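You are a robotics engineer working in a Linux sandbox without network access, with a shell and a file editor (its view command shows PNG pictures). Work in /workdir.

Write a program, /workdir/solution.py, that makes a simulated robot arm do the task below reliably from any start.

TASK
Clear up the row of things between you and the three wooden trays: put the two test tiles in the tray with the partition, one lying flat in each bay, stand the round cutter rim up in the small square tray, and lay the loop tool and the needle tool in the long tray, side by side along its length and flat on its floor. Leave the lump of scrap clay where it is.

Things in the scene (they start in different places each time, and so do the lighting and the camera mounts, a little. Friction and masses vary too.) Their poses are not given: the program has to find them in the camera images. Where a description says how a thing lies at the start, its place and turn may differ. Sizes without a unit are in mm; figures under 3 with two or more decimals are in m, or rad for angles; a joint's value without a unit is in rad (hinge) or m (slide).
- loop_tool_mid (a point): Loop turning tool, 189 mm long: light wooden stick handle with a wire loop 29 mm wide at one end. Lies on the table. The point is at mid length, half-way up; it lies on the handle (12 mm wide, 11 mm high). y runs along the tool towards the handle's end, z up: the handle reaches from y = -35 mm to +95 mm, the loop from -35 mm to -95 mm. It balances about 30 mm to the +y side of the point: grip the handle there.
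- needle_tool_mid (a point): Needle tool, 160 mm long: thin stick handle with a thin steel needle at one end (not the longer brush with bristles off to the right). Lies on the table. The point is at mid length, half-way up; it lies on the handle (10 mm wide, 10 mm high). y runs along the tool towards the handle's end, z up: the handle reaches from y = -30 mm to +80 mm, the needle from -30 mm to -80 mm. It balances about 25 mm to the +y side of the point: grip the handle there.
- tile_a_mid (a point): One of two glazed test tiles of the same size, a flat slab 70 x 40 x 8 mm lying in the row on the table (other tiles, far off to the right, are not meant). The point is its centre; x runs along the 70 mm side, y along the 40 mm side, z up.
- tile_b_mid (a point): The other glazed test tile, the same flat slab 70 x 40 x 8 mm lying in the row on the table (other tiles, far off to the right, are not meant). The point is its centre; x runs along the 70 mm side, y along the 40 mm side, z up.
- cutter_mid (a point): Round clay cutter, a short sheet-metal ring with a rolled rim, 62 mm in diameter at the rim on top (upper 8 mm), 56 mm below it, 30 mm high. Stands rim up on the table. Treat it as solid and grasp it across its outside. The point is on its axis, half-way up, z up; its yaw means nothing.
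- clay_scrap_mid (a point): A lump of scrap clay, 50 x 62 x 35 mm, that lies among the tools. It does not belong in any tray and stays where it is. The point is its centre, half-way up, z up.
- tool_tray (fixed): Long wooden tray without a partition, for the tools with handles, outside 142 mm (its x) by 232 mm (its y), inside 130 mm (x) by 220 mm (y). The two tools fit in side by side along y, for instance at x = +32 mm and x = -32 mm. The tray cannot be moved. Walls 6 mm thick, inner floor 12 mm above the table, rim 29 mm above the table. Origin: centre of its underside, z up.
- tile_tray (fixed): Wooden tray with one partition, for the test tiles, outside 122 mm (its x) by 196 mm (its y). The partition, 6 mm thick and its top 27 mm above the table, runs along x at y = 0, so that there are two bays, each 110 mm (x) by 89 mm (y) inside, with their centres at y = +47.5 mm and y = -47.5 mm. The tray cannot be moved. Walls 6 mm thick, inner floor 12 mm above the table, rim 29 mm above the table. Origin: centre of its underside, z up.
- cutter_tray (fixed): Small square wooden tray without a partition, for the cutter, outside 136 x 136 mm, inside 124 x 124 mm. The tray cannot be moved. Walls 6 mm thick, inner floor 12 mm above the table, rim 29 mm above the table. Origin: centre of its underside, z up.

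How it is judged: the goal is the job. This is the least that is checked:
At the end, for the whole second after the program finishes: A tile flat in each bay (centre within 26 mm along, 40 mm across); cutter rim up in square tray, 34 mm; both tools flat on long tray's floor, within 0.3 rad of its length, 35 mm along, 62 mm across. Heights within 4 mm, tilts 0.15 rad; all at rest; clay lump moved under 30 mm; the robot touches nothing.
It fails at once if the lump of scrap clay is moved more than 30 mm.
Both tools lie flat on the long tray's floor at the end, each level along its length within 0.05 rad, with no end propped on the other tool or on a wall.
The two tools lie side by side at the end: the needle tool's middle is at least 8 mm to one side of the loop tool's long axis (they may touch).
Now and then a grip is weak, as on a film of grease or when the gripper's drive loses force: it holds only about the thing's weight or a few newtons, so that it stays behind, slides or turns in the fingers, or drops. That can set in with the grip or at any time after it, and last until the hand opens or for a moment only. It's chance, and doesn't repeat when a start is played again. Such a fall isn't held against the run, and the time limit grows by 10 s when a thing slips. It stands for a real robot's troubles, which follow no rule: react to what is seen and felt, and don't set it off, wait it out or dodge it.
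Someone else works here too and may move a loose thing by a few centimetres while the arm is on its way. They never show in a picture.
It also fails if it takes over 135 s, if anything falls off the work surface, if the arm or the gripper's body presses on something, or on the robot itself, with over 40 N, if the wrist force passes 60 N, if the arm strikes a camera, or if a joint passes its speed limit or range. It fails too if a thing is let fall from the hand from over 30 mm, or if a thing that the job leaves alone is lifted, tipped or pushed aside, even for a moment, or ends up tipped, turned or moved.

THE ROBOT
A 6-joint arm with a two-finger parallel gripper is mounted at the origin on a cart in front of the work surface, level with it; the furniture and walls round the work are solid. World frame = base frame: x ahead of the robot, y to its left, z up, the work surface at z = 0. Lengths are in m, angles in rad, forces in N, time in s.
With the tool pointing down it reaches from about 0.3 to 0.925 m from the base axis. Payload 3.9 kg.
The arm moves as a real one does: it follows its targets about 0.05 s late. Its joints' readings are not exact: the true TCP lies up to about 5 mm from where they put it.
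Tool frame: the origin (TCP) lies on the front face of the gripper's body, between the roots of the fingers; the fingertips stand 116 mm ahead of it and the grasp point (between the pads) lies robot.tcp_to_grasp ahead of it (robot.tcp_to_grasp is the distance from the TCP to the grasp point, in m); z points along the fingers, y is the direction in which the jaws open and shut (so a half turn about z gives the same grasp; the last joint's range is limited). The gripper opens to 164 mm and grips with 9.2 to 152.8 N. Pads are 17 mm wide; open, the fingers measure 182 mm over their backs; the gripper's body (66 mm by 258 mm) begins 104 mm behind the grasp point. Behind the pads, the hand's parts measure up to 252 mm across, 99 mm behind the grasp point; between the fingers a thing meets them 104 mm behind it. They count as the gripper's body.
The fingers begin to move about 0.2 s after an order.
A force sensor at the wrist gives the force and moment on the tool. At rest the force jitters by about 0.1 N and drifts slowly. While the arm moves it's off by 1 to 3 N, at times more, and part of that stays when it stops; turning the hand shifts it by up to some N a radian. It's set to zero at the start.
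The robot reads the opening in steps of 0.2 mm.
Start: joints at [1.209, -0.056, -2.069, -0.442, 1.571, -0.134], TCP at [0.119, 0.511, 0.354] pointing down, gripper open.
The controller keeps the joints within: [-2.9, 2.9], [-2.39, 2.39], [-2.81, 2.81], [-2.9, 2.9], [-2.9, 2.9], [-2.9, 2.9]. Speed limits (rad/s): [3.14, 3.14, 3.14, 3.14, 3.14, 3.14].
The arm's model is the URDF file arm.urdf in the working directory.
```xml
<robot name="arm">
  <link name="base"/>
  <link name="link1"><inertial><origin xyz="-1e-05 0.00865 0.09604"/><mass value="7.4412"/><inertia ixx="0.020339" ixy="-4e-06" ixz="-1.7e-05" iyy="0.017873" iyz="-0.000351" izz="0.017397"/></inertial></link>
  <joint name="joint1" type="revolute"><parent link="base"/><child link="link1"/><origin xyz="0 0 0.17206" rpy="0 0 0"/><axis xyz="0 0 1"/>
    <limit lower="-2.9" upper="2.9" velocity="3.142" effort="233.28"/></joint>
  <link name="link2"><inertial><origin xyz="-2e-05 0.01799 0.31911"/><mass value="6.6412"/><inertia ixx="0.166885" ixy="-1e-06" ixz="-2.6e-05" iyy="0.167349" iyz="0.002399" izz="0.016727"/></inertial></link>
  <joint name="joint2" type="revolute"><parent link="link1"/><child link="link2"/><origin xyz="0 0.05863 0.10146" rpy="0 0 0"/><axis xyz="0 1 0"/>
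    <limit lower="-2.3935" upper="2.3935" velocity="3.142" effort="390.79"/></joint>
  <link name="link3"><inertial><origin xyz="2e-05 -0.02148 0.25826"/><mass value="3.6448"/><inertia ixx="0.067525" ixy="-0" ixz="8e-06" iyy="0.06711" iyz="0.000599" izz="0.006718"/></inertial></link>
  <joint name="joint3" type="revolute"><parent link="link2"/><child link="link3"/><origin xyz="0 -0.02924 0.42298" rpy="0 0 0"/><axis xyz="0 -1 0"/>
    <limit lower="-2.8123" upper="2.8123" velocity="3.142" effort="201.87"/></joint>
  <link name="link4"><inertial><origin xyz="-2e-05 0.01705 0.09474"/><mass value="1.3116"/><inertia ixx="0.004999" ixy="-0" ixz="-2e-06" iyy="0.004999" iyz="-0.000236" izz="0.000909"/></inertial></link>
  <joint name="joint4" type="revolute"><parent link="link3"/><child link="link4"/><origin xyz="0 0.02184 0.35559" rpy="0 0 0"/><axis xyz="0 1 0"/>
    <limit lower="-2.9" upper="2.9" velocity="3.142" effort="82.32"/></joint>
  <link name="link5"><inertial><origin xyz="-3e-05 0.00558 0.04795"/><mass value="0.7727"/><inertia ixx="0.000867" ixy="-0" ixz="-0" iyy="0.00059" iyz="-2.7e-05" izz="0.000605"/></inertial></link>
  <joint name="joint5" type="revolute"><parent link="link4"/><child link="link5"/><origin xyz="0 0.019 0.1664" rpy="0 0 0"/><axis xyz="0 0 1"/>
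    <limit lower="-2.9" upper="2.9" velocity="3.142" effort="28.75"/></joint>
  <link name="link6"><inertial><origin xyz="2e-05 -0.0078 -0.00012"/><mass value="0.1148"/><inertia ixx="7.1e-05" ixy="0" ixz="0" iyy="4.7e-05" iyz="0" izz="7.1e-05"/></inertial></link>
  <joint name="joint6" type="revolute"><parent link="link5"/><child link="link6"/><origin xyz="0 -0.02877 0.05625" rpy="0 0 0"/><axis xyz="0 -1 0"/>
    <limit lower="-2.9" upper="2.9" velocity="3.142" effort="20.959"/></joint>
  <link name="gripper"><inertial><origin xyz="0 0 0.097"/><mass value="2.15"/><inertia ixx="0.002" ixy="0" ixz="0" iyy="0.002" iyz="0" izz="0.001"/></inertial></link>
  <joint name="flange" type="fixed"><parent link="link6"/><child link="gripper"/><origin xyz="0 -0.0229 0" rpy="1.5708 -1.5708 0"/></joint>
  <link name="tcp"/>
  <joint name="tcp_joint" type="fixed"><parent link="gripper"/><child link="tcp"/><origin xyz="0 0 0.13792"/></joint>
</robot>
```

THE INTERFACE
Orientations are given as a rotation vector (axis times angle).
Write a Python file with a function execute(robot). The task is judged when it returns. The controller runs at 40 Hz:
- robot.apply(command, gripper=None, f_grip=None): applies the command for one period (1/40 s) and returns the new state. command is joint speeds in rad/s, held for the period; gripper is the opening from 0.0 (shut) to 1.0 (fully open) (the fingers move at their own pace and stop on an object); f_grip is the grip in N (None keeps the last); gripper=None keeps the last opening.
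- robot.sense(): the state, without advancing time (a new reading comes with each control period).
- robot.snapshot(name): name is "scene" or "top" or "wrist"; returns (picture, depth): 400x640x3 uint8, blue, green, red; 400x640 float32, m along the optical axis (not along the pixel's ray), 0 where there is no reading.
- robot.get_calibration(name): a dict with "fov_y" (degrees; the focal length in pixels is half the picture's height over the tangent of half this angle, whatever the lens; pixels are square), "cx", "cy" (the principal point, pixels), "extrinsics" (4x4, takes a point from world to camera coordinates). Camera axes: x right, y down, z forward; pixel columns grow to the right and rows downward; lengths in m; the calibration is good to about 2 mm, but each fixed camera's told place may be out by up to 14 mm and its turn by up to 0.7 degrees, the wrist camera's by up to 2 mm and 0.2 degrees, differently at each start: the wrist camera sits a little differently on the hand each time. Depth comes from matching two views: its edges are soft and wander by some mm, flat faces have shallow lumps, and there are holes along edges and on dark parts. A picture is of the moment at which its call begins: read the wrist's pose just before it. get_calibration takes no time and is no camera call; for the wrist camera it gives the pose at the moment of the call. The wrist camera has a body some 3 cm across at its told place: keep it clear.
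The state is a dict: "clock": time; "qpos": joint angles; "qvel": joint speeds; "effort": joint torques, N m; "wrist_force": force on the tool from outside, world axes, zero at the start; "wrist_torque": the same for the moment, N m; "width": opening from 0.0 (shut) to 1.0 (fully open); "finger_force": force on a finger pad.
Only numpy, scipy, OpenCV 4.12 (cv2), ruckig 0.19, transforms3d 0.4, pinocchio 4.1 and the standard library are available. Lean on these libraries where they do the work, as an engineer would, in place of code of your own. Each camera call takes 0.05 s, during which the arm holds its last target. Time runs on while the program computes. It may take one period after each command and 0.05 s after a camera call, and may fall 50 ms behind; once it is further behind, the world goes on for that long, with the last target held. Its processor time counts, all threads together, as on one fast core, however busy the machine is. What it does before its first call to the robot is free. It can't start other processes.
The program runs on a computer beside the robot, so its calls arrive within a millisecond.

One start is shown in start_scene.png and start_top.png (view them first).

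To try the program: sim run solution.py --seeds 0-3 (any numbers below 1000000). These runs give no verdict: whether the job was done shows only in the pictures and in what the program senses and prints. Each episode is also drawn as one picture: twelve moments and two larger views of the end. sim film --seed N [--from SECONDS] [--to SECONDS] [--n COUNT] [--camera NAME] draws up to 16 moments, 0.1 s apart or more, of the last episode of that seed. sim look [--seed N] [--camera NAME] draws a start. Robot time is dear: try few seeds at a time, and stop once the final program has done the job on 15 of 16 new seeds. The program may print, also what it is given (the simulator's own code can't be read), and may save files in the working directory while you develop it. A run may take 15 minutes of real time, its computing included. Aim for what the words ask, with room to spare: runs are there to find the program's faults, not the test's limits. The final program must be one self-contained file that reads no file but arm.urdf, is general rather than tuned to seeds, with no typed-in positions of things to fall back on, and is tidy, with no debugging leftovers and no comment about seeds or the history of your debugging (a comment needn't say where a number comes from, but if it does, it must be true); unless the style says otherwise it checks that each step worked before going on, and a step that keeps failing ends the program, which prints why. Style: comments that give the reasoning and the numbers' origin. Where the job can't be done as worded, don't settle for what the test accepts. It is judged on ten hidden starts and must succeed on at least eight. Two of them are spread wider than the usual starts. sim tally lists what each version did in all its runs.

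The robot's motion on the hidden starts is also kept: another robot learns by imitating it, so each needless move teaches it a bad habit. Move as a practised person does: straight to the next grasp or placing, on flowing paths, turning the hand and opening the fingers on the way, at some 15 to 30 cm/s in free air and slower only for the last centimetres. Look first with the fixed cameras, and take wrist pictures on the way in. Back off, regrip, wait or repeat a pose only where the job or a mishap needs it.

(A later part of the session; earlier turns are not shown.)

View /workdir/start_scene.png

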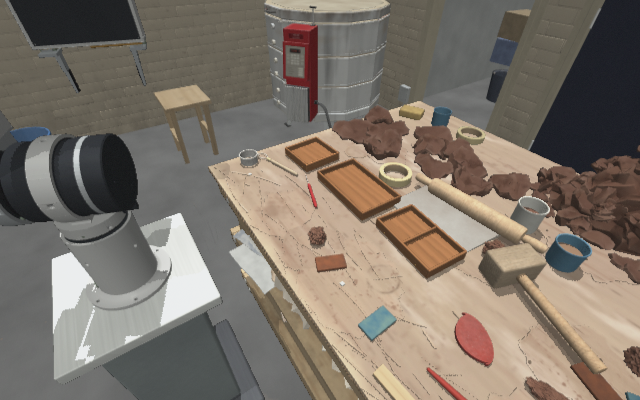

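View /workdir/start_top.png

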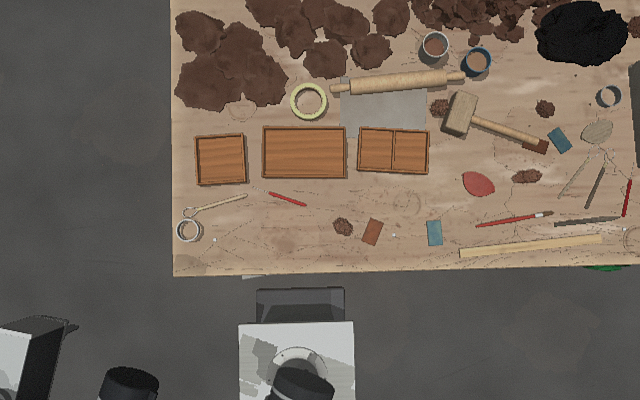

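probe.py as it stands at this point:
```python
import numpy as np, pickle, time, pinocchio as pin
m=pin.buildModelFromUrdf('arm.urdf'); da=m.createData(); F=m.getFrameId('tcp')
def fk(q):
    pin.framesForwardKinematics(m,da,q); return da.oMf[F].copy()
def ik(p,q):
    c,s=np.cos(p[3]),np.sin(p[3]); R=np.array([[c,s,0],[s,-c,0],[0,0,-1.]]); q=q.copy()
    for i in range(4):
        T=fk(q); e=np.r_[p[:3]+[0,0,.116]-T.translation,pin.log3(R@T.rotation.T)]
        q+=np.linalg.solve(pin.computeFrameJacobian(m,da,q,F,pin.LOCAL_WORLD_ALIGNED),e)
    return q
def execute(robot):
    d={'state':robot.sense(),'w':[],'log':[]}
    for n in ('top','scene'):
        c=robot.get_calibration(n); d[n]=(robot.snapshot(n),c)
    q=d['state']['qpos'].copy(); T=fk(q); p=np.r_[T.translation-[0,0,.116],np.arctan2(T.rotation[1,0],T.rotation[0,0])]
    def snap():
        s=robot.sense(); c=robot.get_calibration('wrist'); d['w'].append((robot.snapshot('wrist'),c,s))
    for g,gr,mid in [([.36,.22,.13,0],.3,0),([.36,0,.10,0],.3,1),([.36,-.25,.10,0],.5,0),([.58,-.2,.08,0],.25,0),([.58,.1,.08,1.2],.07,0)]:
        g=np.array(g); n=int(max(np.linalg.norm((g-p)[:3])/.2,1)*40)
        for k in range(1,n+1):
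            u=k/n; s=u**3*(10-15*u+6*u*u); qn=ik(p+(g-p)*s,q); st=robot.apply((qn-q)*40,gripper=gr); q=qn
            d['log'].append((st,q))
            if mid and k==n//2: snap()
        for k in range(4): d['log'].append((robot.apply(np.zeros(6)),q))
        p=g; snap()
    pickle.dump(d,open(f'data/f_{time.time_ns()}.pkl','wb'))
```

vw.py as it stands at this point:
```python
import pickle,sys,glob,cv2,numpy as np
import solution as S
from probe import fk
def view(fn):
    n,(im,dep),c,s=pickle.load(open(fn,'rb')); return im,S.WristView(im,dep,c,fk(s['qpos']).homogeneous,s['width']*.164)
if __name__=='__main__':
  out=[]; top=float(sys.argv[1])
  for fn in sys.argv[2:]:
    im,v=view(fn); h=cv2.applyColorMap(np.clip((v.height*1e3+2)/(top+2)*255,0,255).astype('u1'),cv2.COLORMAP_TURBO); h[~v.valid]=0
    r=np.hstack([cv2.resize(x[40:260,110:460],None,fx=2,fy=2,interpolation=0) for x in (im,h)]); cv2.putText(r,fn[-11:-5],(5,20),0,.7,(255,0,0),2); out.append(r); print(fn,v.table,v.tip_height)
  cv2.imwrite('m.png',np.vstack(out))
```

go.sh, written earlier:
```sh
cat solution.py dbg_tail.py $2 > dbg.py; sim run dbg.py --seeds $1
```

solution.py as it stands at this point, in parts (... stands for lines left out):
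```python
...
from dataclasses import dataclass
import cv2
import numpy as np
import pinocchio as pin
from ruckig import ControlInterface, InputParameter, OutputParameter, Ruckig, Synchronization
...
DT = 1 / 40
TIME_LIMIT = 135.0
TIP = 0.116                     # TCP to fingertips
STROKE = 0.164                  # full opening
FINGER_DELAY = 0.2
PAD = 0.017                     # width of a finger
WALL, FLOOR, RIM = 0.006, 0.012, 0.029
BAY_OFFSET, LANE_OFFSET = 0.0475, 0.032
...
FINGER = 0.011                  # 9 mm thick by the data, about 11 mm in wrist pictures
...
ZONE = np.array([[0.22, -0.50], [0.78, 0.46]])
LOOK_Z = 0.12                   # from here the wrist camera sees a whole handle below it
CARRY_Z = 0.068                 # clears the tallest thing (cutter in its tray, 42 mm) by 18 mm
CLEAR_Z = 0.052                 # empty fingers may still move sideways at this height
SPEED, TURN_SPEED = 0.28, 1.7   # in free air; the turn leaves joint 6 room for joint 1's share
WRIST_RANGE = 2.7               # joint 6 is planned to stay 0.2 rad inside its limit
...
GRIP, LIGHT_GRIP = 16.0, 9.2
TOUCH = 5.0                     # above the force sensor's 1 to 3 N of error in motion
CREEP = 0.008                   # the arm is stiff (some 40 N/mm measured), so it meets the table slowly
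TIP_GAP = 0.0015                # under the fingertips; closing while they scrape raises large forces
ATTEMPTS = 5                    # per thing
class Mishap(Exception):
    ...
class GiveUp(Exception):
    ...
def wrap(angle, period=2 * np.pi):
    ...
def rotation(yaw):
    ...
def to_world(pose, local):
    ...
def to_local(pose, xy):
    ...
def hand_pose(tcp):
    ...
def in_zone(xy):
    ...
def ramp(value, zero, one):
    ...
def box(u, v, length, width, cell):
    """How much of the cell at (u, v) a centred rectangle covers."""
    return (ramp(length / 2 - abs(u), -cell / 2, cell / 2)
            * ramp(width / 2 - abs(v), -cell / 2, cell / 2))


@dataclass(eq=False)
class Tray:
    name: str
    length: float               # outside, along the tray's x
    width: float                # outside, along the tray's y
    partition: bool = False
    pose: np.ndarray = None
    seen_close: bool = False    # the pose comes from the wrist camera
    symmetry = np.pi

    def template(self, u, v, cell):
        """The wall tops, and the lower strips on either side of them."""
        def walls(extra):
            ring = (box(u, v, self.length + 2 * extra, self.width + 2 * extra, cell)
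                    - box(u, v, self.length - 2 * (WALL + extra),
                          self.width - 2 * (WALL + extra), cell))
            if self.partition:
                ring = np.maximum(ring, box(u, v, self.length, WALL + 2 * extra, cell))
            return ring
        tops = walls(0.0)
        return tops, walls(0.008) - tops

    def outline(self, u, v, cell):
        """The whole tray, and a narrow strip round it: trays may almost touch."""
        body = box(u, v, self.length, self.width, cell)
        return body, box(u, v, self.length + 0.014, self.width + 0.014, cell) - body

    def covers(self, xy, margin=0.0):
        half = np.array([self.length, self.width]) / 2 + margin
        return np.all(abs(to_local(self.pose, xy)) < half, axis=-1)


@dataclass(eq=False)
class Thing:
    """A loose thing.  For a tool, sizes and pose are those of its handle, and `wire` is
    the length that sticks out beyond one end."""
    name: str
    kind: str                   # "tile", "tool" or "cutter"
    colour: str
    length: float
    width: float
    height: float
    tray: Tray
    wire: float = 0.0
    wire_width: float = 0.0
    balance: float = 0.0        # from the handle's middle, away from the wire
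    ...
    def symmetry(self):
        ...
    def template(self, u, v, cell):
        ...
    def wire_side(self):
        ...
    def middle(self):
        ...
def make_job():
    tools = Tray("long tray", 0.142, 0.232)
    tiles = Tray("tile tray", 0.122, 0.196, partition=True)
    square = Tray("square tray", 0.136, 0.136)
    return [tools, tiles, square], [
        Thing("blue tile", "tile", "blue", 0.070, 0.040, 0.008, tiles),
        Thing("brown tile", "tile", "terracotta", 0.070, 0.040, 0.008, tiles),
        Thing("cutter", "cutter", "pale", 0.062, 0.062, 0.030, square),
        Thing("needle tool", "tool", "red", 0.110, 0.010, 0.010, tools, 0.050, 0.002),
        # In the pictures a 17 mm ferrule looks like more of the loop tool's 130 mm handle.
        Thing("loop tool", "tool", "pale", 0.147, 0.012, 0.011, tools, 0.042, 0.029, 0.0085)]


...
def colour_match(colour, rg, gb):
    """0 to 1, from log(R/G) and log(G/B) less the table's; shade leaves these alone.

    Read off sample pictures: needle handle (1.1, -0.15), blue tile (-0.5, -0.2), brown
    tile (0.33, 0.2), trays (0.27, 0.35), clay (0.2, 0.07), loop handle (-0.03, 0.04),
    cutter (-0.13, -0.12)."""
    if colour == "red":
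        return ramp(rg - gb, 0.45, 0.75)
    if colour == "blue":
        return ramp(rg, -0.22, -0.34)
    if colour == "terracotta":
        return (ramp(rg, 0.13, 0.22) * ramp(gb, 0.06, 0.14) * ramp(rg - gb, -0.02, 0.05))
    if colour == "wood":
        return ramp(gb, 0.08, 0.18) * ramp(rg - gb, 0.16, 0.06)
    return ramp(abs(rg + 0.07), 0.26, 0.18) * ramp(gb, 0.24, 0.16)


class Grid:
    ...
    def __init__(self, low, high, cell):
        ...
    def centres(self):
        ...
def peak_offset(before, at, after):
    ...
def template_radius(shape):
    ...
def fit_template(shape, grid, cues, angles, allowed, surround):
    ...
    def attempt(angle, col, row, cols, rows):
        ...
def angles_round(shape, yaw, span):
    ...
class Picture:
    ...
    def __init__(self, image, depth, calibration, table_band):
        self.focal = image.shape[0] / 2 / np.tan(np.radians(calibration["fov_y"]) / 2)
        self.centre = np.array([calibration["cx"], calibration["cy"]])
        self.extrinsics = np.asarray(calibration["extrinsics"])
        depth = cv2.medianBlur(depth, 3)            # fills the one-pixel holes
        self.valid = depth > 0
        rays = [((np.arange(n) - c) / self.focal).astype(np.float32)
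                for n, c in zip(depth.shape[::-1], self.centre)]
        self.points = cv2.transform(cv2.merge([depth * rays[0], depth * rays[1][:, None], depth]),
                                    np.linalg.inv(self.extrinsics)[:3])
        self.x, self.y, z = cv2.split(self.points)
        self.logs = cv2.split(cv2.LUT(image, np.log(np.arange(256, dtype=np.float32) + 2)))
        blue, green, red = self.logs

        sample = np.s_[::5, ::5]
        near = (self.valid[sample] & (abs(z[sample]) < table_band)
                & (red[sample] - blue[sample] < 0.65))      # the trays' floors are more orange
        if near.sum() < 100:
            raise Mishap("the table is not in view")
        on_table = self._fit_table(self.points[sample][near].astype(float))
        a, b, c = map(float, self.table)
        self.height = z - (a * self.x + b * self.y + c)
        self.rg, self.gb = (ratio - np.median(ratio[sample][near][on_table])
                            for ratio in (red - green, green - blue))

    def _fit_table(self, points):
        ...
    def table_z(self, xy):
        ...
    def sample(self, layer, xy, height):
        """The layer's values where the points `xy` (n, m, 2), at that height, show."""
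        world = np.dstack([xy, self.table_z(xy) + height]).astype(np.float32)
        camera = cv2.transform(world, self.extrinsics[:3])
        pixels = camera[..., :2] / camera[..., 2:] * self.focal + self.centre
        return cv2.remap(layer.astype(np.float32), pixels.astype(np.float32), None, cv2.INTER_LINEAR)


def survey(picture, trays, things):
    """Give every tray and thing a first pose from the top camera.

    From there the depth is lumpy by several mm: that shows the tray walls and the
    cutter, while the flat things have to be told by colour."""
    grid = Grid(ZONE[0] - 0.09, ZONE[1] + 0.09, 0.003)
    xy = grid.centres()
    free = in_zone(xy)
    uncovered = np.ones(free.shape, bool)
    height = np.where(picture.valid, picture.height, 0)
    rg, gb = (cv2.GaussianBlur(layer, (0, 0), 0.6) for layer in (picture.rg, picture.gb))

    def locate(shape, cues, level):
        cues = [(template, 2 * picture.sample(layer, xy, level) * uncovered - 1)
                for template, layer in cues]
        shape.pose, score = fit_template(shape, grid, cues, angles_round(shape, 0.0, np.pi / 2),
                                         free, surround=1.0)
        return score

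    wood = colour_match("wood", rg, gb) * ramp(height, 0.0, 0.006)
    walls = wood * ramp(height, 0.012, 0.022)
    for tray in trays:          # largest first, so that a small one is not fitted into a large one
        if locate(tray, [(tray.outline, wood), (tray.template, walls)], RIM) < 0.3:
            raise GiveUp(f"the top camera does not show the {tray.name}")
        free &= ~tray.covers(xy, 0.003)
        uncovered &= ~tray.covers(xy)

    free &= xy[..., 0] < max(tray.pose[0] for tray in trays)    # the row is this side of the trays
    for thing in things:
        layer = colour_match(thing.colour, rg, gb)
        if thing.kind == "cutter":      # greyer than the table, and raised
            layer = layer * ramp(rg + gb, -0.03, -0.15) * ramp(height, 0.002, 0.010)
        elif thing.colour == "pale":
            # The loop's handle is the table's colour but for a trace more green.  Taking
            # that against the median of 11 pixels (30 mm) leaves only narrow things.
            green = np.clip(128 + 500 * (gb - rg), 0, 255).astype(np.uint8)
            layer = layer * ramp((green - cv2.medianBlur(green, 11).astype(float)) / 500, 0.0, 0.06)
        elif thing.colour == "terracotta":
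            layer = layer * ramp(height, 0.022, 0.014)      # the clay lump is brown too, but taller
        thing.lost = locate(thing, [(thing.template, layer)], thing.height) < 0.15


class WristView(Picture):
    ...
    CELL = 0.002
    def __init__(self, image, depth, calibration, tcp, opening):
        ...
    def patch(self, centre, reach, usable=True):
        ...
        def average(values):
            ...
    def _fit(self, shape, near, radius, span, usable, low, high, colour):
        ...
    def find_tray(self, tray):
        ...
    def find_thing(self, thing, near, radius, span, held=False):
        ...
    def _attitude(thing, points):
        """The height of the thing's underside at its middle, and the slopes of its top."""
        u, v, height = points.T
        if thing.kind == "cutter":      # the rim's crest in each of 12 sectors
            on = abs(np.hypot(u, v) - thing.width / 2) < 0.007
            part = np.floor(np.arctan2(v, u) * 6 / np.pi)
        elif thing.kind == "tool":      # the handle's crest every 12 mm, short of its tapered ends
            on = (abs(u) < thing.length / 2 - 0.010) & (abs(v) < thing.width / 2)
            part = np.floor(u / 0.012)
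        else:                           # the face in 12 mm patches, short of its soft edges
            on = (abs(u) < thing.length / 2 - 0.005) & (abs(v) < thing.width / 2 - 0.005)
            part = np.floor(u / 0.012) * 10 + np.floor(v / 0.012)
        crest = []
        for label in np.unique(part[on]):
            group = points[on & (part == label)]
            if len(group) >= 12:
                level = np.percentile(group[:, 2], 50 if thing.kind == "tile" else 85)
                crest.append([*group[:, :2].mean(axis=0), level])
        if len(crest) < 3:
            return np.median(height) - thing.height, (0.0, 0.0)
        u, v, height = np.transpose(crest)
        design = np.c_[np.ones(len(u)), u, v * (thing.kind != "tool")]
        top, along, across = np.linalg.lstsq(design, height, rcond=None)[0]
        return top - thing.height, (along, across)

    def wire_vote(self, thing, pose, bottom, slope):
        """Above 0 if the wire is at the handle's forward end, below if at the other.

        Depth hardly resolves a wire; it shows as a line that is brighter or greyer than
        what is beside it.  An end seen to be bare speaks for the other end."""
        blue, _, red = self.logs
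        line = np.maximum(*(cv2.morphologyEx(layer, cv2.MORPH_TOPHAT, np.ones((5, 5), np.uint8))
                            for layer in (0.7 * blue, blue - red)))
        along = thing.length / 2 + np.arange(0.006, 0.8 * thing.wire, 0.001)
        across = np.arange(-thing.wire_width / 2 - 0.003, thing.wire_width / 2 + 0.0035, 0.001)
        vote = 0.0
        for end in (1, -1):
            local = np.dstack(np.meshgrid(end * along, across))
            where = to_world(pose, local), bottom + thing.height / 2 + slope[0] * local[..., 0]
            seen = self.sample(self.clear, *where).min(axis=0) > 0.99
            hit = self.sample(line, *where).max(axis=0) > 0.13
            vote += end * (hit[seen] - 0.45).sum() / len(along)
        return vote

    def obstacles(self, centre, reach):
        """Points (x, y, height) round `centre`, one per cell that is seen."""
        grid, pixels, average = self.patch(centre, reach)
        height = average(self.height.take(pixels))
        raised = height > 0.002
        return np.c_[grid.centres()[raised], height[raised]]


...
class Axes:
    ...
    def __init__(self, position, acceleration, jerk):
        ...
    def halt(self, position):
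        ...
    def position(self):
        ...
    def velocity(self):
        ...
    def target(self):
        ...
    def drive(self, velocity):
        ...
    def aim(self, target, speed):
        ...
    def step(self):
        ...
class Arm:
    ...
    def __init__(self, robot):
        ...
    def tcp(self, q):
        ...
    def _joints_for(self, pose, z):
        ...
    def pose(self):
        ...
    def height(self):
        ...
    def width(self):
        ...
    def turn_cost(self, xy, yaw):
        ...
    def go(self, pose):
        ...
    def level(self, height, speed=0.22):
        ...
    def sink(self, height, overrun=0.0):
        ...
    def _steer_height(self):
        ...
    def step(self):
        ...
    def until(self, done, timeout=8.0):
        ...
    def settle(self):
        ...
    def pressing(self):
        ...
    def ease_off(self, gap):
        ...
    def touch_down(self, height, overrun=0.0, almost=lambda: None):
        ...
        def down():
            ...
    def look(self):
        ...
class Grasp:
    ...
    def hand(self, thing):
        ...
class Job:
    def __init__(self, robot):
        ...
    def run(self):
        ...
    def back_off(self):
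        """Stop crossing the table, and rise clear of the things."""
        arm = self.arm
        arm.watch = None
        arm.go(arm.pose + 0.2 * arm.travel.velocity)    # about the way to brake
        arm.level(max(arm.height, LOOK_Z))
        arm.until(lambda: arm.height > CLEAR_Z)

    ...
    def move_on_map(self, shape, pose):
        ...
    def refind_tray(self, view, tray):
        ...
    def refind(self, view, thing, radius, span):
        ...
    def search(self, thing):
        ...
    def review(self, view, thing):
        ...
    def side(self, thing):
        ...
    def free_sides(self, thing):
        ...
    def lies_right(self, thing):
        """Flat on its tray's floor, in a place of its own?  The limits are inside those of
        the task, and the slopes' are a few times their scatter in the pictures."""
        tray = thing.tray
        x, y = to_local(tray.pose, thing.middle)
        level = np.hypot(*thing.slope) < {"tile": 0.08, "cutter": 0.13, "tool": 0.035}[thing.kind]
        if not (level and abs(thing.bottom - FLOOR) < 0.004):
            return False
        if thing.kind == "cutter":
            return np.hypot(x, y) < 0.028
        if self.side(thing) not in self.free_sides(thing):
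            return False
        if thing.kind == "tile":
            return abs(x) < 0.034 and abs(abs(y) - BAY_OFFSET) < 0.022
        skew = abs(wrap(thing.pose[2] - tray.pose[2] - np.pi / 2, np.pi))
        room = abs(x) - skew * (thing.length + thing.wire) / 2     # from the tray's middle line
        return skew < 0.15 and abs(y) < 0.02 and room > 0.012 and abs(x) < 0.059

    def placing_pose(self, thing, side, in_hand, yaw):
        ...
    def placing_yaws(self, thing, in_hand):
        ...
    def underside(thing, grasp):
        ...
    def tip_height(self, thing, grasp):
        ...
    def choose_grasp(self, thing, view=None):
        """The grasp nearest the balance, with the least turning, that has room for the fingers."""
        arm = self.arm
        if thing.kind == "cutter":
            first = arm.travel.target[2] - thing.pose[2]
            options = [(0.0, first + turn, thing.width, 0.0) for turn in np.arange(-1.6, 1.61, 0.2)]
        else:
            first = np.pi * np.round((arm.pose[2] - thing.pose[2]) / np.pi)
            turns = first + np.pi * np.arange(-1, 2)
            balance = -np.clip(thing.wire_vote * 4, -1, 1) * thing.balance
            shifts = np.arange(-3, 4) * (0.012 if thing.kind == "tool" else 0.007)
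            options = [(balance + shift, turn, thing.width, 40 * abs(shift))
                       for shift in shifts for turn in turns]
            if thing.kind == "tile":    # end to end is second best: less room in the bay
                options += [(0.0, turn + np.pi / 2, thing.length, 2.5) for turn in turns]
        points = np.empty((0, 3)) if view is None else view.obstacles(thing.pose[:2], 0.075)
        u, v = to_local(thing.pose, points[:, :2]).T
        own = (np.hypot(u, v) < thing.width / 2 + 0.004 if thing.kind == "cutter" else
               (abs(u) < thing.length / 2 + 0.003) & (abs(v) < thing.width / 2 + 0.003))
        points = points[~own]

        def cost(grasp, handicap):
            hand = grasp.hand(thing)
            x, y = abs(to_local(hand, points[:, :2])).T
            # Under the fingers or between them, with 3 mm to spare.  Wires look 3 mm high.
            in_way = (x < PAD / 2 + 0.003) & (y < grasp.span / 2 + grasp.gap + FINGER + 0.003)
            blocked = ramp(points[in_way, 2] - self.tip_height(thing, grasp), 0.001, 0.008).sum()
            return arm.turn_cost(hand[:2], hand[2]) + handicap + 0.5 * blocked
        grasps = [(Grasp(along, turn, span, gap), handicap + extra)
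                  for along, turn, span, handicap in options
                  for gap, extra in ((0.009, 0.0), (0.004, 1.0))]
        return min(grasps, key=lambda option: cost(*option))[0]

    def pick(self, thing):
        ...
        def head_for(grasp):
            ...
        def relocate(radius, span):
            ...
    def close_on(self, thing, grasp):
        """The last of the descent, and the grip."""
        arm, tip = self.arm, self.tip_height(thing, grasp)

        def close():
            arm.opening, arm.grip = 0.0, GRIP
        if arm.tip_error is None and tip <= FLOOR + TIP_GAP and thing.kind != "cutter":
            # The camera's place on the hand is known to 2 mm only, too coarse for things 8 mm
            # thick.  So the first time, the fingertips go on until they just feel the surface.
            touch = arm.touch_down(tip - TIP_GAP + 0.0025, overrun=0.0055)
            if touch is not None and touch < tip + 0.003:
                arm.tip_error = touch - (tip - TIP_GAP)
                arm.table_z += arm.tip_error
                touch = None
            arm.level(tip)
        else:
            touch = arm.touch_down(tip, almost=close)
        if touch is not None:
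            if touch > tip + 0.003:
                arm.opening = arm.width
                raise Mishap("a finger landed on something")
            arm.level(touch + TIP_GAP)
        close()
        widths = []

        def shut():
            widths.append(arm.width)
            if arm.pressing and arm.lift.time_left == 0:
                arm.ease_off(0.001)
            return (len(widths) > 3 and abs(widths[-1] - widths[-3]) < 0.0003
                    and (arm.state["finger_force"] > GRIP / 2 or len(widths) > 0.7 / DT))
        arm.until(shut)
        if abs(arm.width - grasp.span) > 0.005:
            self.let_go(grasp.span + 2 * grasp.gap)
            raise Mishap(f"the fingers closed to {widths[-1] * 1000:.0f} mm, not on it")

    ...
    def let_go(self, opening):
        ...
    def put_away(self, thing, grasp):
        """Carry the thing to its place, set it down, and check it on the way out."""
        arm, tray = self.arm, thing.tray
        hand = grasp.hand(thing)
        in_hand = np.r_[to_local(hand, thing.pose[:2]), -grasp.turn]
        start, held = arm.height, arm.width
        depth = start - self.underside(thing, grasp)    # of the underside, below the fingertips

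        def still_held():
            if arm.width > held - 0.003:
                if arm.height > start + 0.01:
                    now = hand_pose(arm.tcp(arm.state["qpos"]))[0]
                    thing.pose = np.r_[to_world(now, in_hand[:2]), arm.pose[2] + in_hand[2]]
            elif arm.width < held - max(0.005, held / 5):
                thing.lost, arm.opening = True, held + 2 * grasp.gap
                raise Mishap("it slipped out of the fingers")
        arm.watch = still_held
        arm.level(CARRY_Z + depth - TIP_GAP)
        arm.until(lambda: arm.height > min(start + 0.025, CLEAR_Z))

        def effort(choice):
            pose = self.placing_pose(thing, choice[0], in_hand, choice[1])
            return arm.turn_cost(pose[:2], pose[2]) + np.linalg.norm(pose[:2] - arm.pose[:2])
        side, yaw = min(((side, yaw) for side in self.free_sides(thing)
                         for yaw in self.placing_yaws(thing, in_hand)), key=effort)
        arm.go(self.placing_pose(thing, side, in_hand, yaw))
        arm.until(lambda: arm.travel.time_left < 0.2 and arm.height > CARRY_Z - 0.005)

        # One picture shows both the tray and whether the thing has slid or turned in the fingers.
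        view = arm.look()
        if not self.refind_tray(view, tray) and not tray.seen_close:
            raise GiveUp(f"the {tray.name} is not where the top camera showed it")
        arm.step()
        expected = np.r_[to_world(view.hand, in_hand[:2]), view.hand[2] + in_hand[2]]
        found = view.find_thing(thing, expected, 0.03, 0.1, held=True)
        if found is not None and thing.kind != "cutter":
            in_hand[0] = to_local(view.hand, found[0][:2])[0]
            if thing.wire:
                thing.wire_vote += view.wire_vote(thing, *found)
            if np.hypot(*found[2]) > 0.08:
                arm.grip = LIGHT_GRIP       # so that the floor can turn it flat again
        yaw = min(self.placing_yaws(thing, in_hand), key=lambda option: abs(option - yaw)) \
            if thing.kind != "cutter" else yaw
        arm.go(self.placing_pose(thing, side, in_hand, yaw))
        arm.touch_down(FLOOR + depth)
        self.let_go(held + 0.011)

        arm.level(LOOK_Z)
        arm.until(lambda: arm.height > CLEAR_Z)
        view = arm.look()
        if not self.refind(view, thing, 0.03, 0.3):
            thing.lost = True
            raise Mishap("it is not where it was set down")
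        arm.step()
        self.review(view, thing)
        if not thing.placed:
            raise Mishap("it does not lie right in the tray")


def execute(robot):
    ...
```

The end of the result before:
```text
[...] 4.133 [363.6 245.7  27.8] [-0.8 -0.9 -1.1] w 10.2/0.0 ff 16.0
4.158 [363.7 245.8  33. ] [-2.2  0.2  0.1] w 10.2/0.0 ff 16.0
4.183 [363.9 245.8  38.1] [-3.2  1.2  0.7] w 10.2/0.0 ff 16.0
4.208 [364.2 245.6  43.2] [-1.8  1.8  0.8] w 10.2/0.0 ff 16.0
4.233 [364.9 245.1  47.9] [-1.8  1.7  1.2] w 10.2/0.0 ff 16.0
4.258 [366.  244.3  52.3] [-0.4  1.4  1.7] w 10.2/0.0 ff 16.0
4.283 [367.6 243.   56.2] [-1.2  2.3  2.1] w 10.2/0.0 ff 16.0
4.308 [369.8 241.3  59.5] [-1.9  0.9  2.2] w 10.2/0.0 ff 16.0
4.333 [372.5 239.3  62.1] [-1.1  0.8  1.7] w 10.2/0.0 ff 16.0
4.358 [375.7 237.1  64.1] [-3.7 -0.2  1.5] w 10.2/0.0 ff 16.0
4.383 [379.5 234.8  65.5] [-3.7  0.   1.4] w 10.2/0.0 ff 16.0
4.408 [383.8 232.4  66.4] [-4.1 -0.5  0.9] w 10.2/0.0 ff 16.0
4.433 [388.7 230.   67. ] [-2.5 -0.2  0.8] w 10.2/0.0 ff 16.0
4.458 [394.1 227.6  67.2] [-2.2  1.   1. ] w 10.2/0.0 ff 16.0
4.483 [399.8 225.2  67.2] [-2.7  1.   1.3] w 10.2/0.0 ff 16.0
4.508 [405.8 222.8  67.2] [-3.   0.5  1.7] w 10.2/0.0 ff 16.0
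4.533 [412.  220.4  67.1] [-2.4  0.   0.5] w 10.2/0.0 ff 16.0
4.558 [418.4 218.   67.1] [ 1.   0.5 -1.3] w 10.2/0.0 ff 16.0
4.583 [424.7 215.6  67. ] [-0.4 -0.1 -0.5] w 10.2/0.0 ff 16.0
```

```bash
cd /workdir; cat > t5.py <<'E'
import pickle,glob,cv2,numpy as np
import solution as S
from probe import fk
def ends(v,p,z):
    g=v.gb-v.rg; r=[]
    for a,b in ((.059,.070),(-.04,.04),(-.070,-.059)):
        xy=S.to_world(p,np.dstack(np.meshgrid(np.arange(a,b,.001),[-.002,0,.002])))
        ok=v.sample(getattr(v,'clear',v.valid),xy,z)>.99
        r.append(round(float(np.median(v.sample(g,xy,z)[ok])),3) if ok.mean()>.3 else None)
    return r
for fn in sorted(glob.glob('data/[fs]_*')):
    d=pickle.load(open(fn,'rb')); (im,dep),c=d['top']; tr,th=S.make_job(); P=S.Picture(im,dep,c,.03); S.survey(P,tr,th); print('top',ends(P,th[4].pose,.008))
    for (im,dep),c,s in d.get('w',[]):
        v=S.WristView(im,dep,c,fk(s['qpos']).homogeneous,s['width']*.164); r=v.find_thing(th[4],th[4].pose,.05,.3)
        if r: print('   ',ends(v,r[0],.009),round(v.wire_vote(th[4],*r),2))
E
python3 t5.py; python3 vw.py 45 data/r_4108174579434_0{05.1,17.7,21.7,23.2}*.view
```

View /workdir/m.png

```text
top [0.168, 0.054, 0.048]
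    [0.224, 0.082, 0.057] 1.0
    [0.227, 0.074, 0.055] 1.0
    [0.232, 0.074, 0.056] 1.0
    [None, 0.062, 0.006] 0.45
top [0.049, 0.057, 0.166]
    [0.069, 0.042, 0.152] -0.51
    [0.084, 0.078, 0.182] -0.45
    [0.07, 0.077, 0.184] 0.0
    [0.056, 0.046, 0.114] -0.45
top [0.052, 0.052, 0.17]
    [0.069, 0.084, 0.182] -0.86
    [0.06, 0.077, 0.222] -1.0
    [0.067, 0.086, 0.221] -0.89
    [0.051, 0.077, 0.147] -0.86
top [0.167, 0.054, 0.058]
top [0.052, 0.049, 0.166]
top [0.059, 0.054, 0.167]
top [0.048, 0.052, 0.165]
top [0.174, 0.054, 0.055]
top [0.052, 0.061, 0.18]
top [0.162, 0.053, 0.052]
top [0.06, 0.057, 0.187]
top [0.164, 0.054, 0.057]
top [0.172, 0.054, 0.053]
top [0.159, 0.054, 0.051]
top [0.178, 0.049, 0.049]
data/r_4108174579434_005.11.view [-0.00655908 -0.00440662  0.00063162] 0.07080508533625876
data/r_4108174579434_017.73.view [-0.00828107 -0.00300109  0.00140634] 0.046002704301633515
data/r_4108174579434_021.76.view [-0.0063133  -0.00500694  0.00121626] 0.06958199025737623
data/r_4108174579434_023.26.view [-0.00632891 -0.00482478  0.0013417 ] 0.042839447915311364
```

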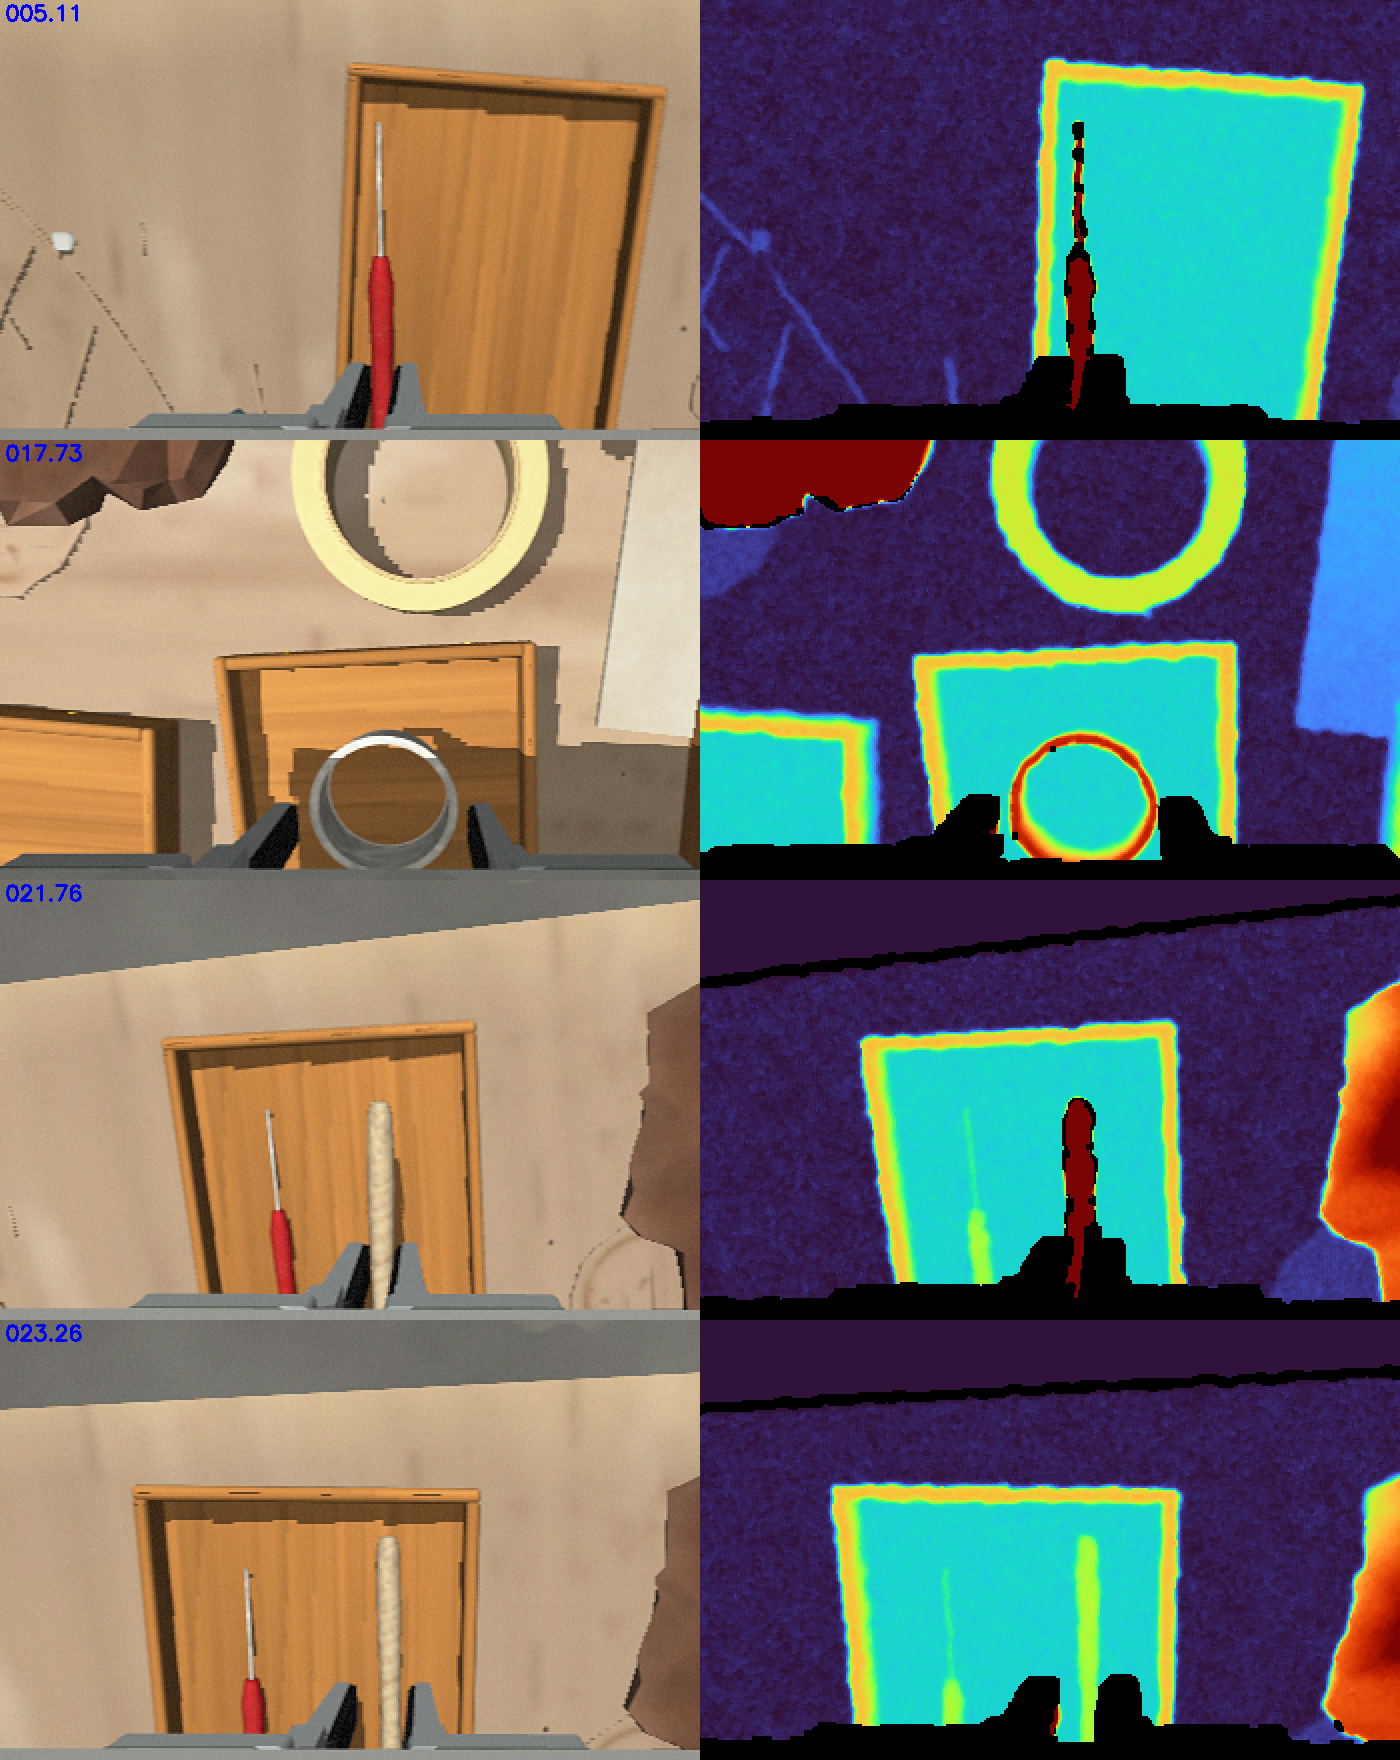

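```bash
cd /workdir; python3 - <<'E'
s=open('solution.py').read()
def rep(a,b):
    global s
    assert s.count(a)==1,a
    s=s.replace(a,b)
rep('''    wire_width: float = 0.0
''','''    ferrule: bool = False       # a brass sleeve ends the handle on the wire's side
''')
rep("tools, 0.050, 0.002)","tools, wire=0.050)")
rep('''        Thing("loop tool", "tool", "pale", 0.147, 0.012, 0.011, tools, 0.042, 0.029, 0.0085)]''','''        Thing("loop tool", "tool", "pale", 0.147, 0.012, 0.011, tools, wire=0.042,
              ferrule=True, balance=0.0085)]''')
rep("return ramp(abs(rg + 0.07), 0.26, 0.18) * ramp(gb, 0.24, 0.16)","return ramp(abs(rg + 0.08), 0.25, 0.19) * ramp(gb, 0.36, 0.28)")
rep("    cutter (-0.13, -0.12).","    its ferrule (-0.03, 0.17), cutter (-0.13, -0.12).")
a=s.index('    def wire_vote(self'); b=s.index('    def obstacles')
s=s[:a]+s[b:]
rep('''        return cv2.remap(layer.astype(np.float32), pixels.astype(np.float32), None, cv2.INTER_LINEAR)
''','''        return cv2.remap(layer.astype(np.float32), pixels.astype(np.float32), None, cv2.INTER_LINEAR)

    def wire_vote(self, thing, pose, bottom, slope):
        """-1 to 1: above 0 if the tool's wire is at the handle's forward end.

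        One end in view is enough: if it is bare, that speaks for the other."""
        def strip(layer, start, stop, half_width):
            """The layer across the tool's axis, at each mm along it that is not hidden."""
            local = np.dstack(np.meshgrid(np.linspace(start, stop, int(abs(stop - start) / 0.001)),
                                          np.linspace(-half_width, half_width, 9)))
            where = to_world(pose, local), bottom + thing.height / 2 + slope[0] * local[..., 0]
            return self.sample(layer, *where)[:, self.sample(self.clear, *where).min(axis=0) > 0.99]

        half, vote = thing.length / 2, 0.0
        if thing.ferrule:       # in the pictures the brass is 0.07 to 0.15 greener than the wood
            green = self.gb - self.rg
            wood = strip(green, -0.05, 0.05, 0.002)
            for end in (1, -1):
                tip = strip(green, end * (half - 0.014), end * (half - 0.004), 0.002)
                if tip.shape[1] > 4 and wood.size:
                    vote += end * (ramp(np.median(tip) - np.median(wood), 0.015, 0.065) - 0.5)
        else:                   # the needle shows as a line brighter or greyer than its surroundings
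            blue, _, red = self.logs
            line = np.maximum(*(cv2.morphologyEx(layer, cv2.MORPH_TOPHAT, np.ones((5, 5), np.uint8))
                                for layer in (0.7 * blue, blue - red)))
            for end in (1, -1):
                hits = strip(line, end * (half + 0.005), end * (half + 0.04), 0.004).max(axis=0) > 0.13
                vote += end * (hits - 0.5).sum() / 35
        return vote
''')
rep('''        self.valid = depth > 0
''','''        self.valid = depth > 0
        self.clear = np.ones(depth.shape, bool)     # not hidden by the hand
''')
rep('''thing.height) < 0.15
''','''thing.height) < 0.15
        if thing.ferrule:       # the needle is too thin for this camera
            thing.wire_vote = picture.wire_vote(thing, thing.pose, 0.0, (0.0, 0.0))
''')
rep('''        return top - thing.height, (along, across)
''','''        if thing.kind == "cutter":
            top += 0.002                # soft depth flattens the thin rim by about this much
        return top - thing.height, (along, across)
''')
rep('"cutter": 0.13','"cutter": 0.15')
rep("np.clip(thing.wire_vote * 4, -1, 1) * thing.balance","thing.wire_side * thing.balance")
rep("found = view.find_thing(thing, expected, 0.03, 0.1, held=True)\n        if found is not None and thing.kind != \"cutter\":","found = thing.kind != \"cutter\" and view.find_thing(thing, expected, 0.03, 0.0, held=True)\n        if found:")
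rep("        arm.until(lambda: arm.height > CLEAR_Z)\n        view = arm.look()","        arm.until(lambda: arm.height > 0.08)    # from here the hand hides little of the tray\n        view = arm.look()")
rep("if abs(arm.width - grasp.span) > 0.005:","if abs(arm.width - grasp.span) > max(0.004, grasp.span / 8):    # the cutter is 56 below its rim")
open('solution.py','w').write(s)
E
sed -i 's/_wrap(WristView,.wire_vote./_wrap(Picture,"wire_vote"/' dbg_tail.py; rm data/r_3*; python3 t5.py | grep -v top;  bash go.sh 3-6
```

```text
    [0.224, 0.082, 0.057] 1.0
    [0.227, 0.074, 0.055] 1.0
    [0.232, 0.074, 0.056] 1.0
    [None, 0.062, 0.006] 0.5
    [0.069, 0.042, 0.152] -0.79
    [0.084, 0.078, 0.182] -1.0
    [0.07, 0.077, 0.184] -1.0
    [0.057, 0.046, 0.114] -1.0
    [0.075, 0.082, 0.165] -1.0
    [0.06, 0.076, 0.222] -1.0
    [0.068, 0.086, 0.221] -1.0
    [0.051, 0.078, 0.147] -1.0
seed 3: ran (32.67 s, 0.42 s of it while the program computed)
  peaks (forces smoothed over 0.04 s; joint_speed as a share of its limit): {'wrist_N': 15.8, 'joint_speed': 0.55}; upsets: ['tile_a was moved 25 mm at 6.3 s']
  printed:
    data/r_4217958190787
    All five things are in their trays.
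seed 4: ran (32.04 s, 0.44 s of it while the program computed)
  peaks (forces smoothed over 0.04 s; joint_speed as a share of its limit): {'wrist_N': 13.24, 'joint_speed': 0.51}
  printed:
    data/r_4217955841665
    All five things are in their trays.
seed 5: ran (44.98 s, 0.41 s of it while the program computed)
  peaks (forces smoothed over 0.04 s; joint_speed as a share of its limit): {'wrist_N': 9.91, 'joint_speed': 0.69}
  printed:
    data/r_4217955890745
    25.1 s, cutter: it does not lie right in the tray
    28.9 s, cutter: it does not lie right in the tray
    32.8 s, cutter: it does not lie right in the tray
    All five things are in their trays.
seed 6: stopped at 6.95 s: the force at the wrist passed 60 N (6.95 s, 0.47 s of it while the program computed)
  peaks (forces smoothed over 0.04 s; joint_speed as a share of its limit): {'wrist_N': 71.66, 'joint_speed': 0.37}
  printed:
    data/r_4218036656803
seed 3 drawn, picture: /workdir/pics/film_24_3.png
seed 4 drawn, picture: /workdir/pics/film_24_4.png
seed 5 drawn, picture: /workdir/pics/film_24_5.png
seed 6 drawn, picture: /workdir/pics/film_24_6.png
4 run
```

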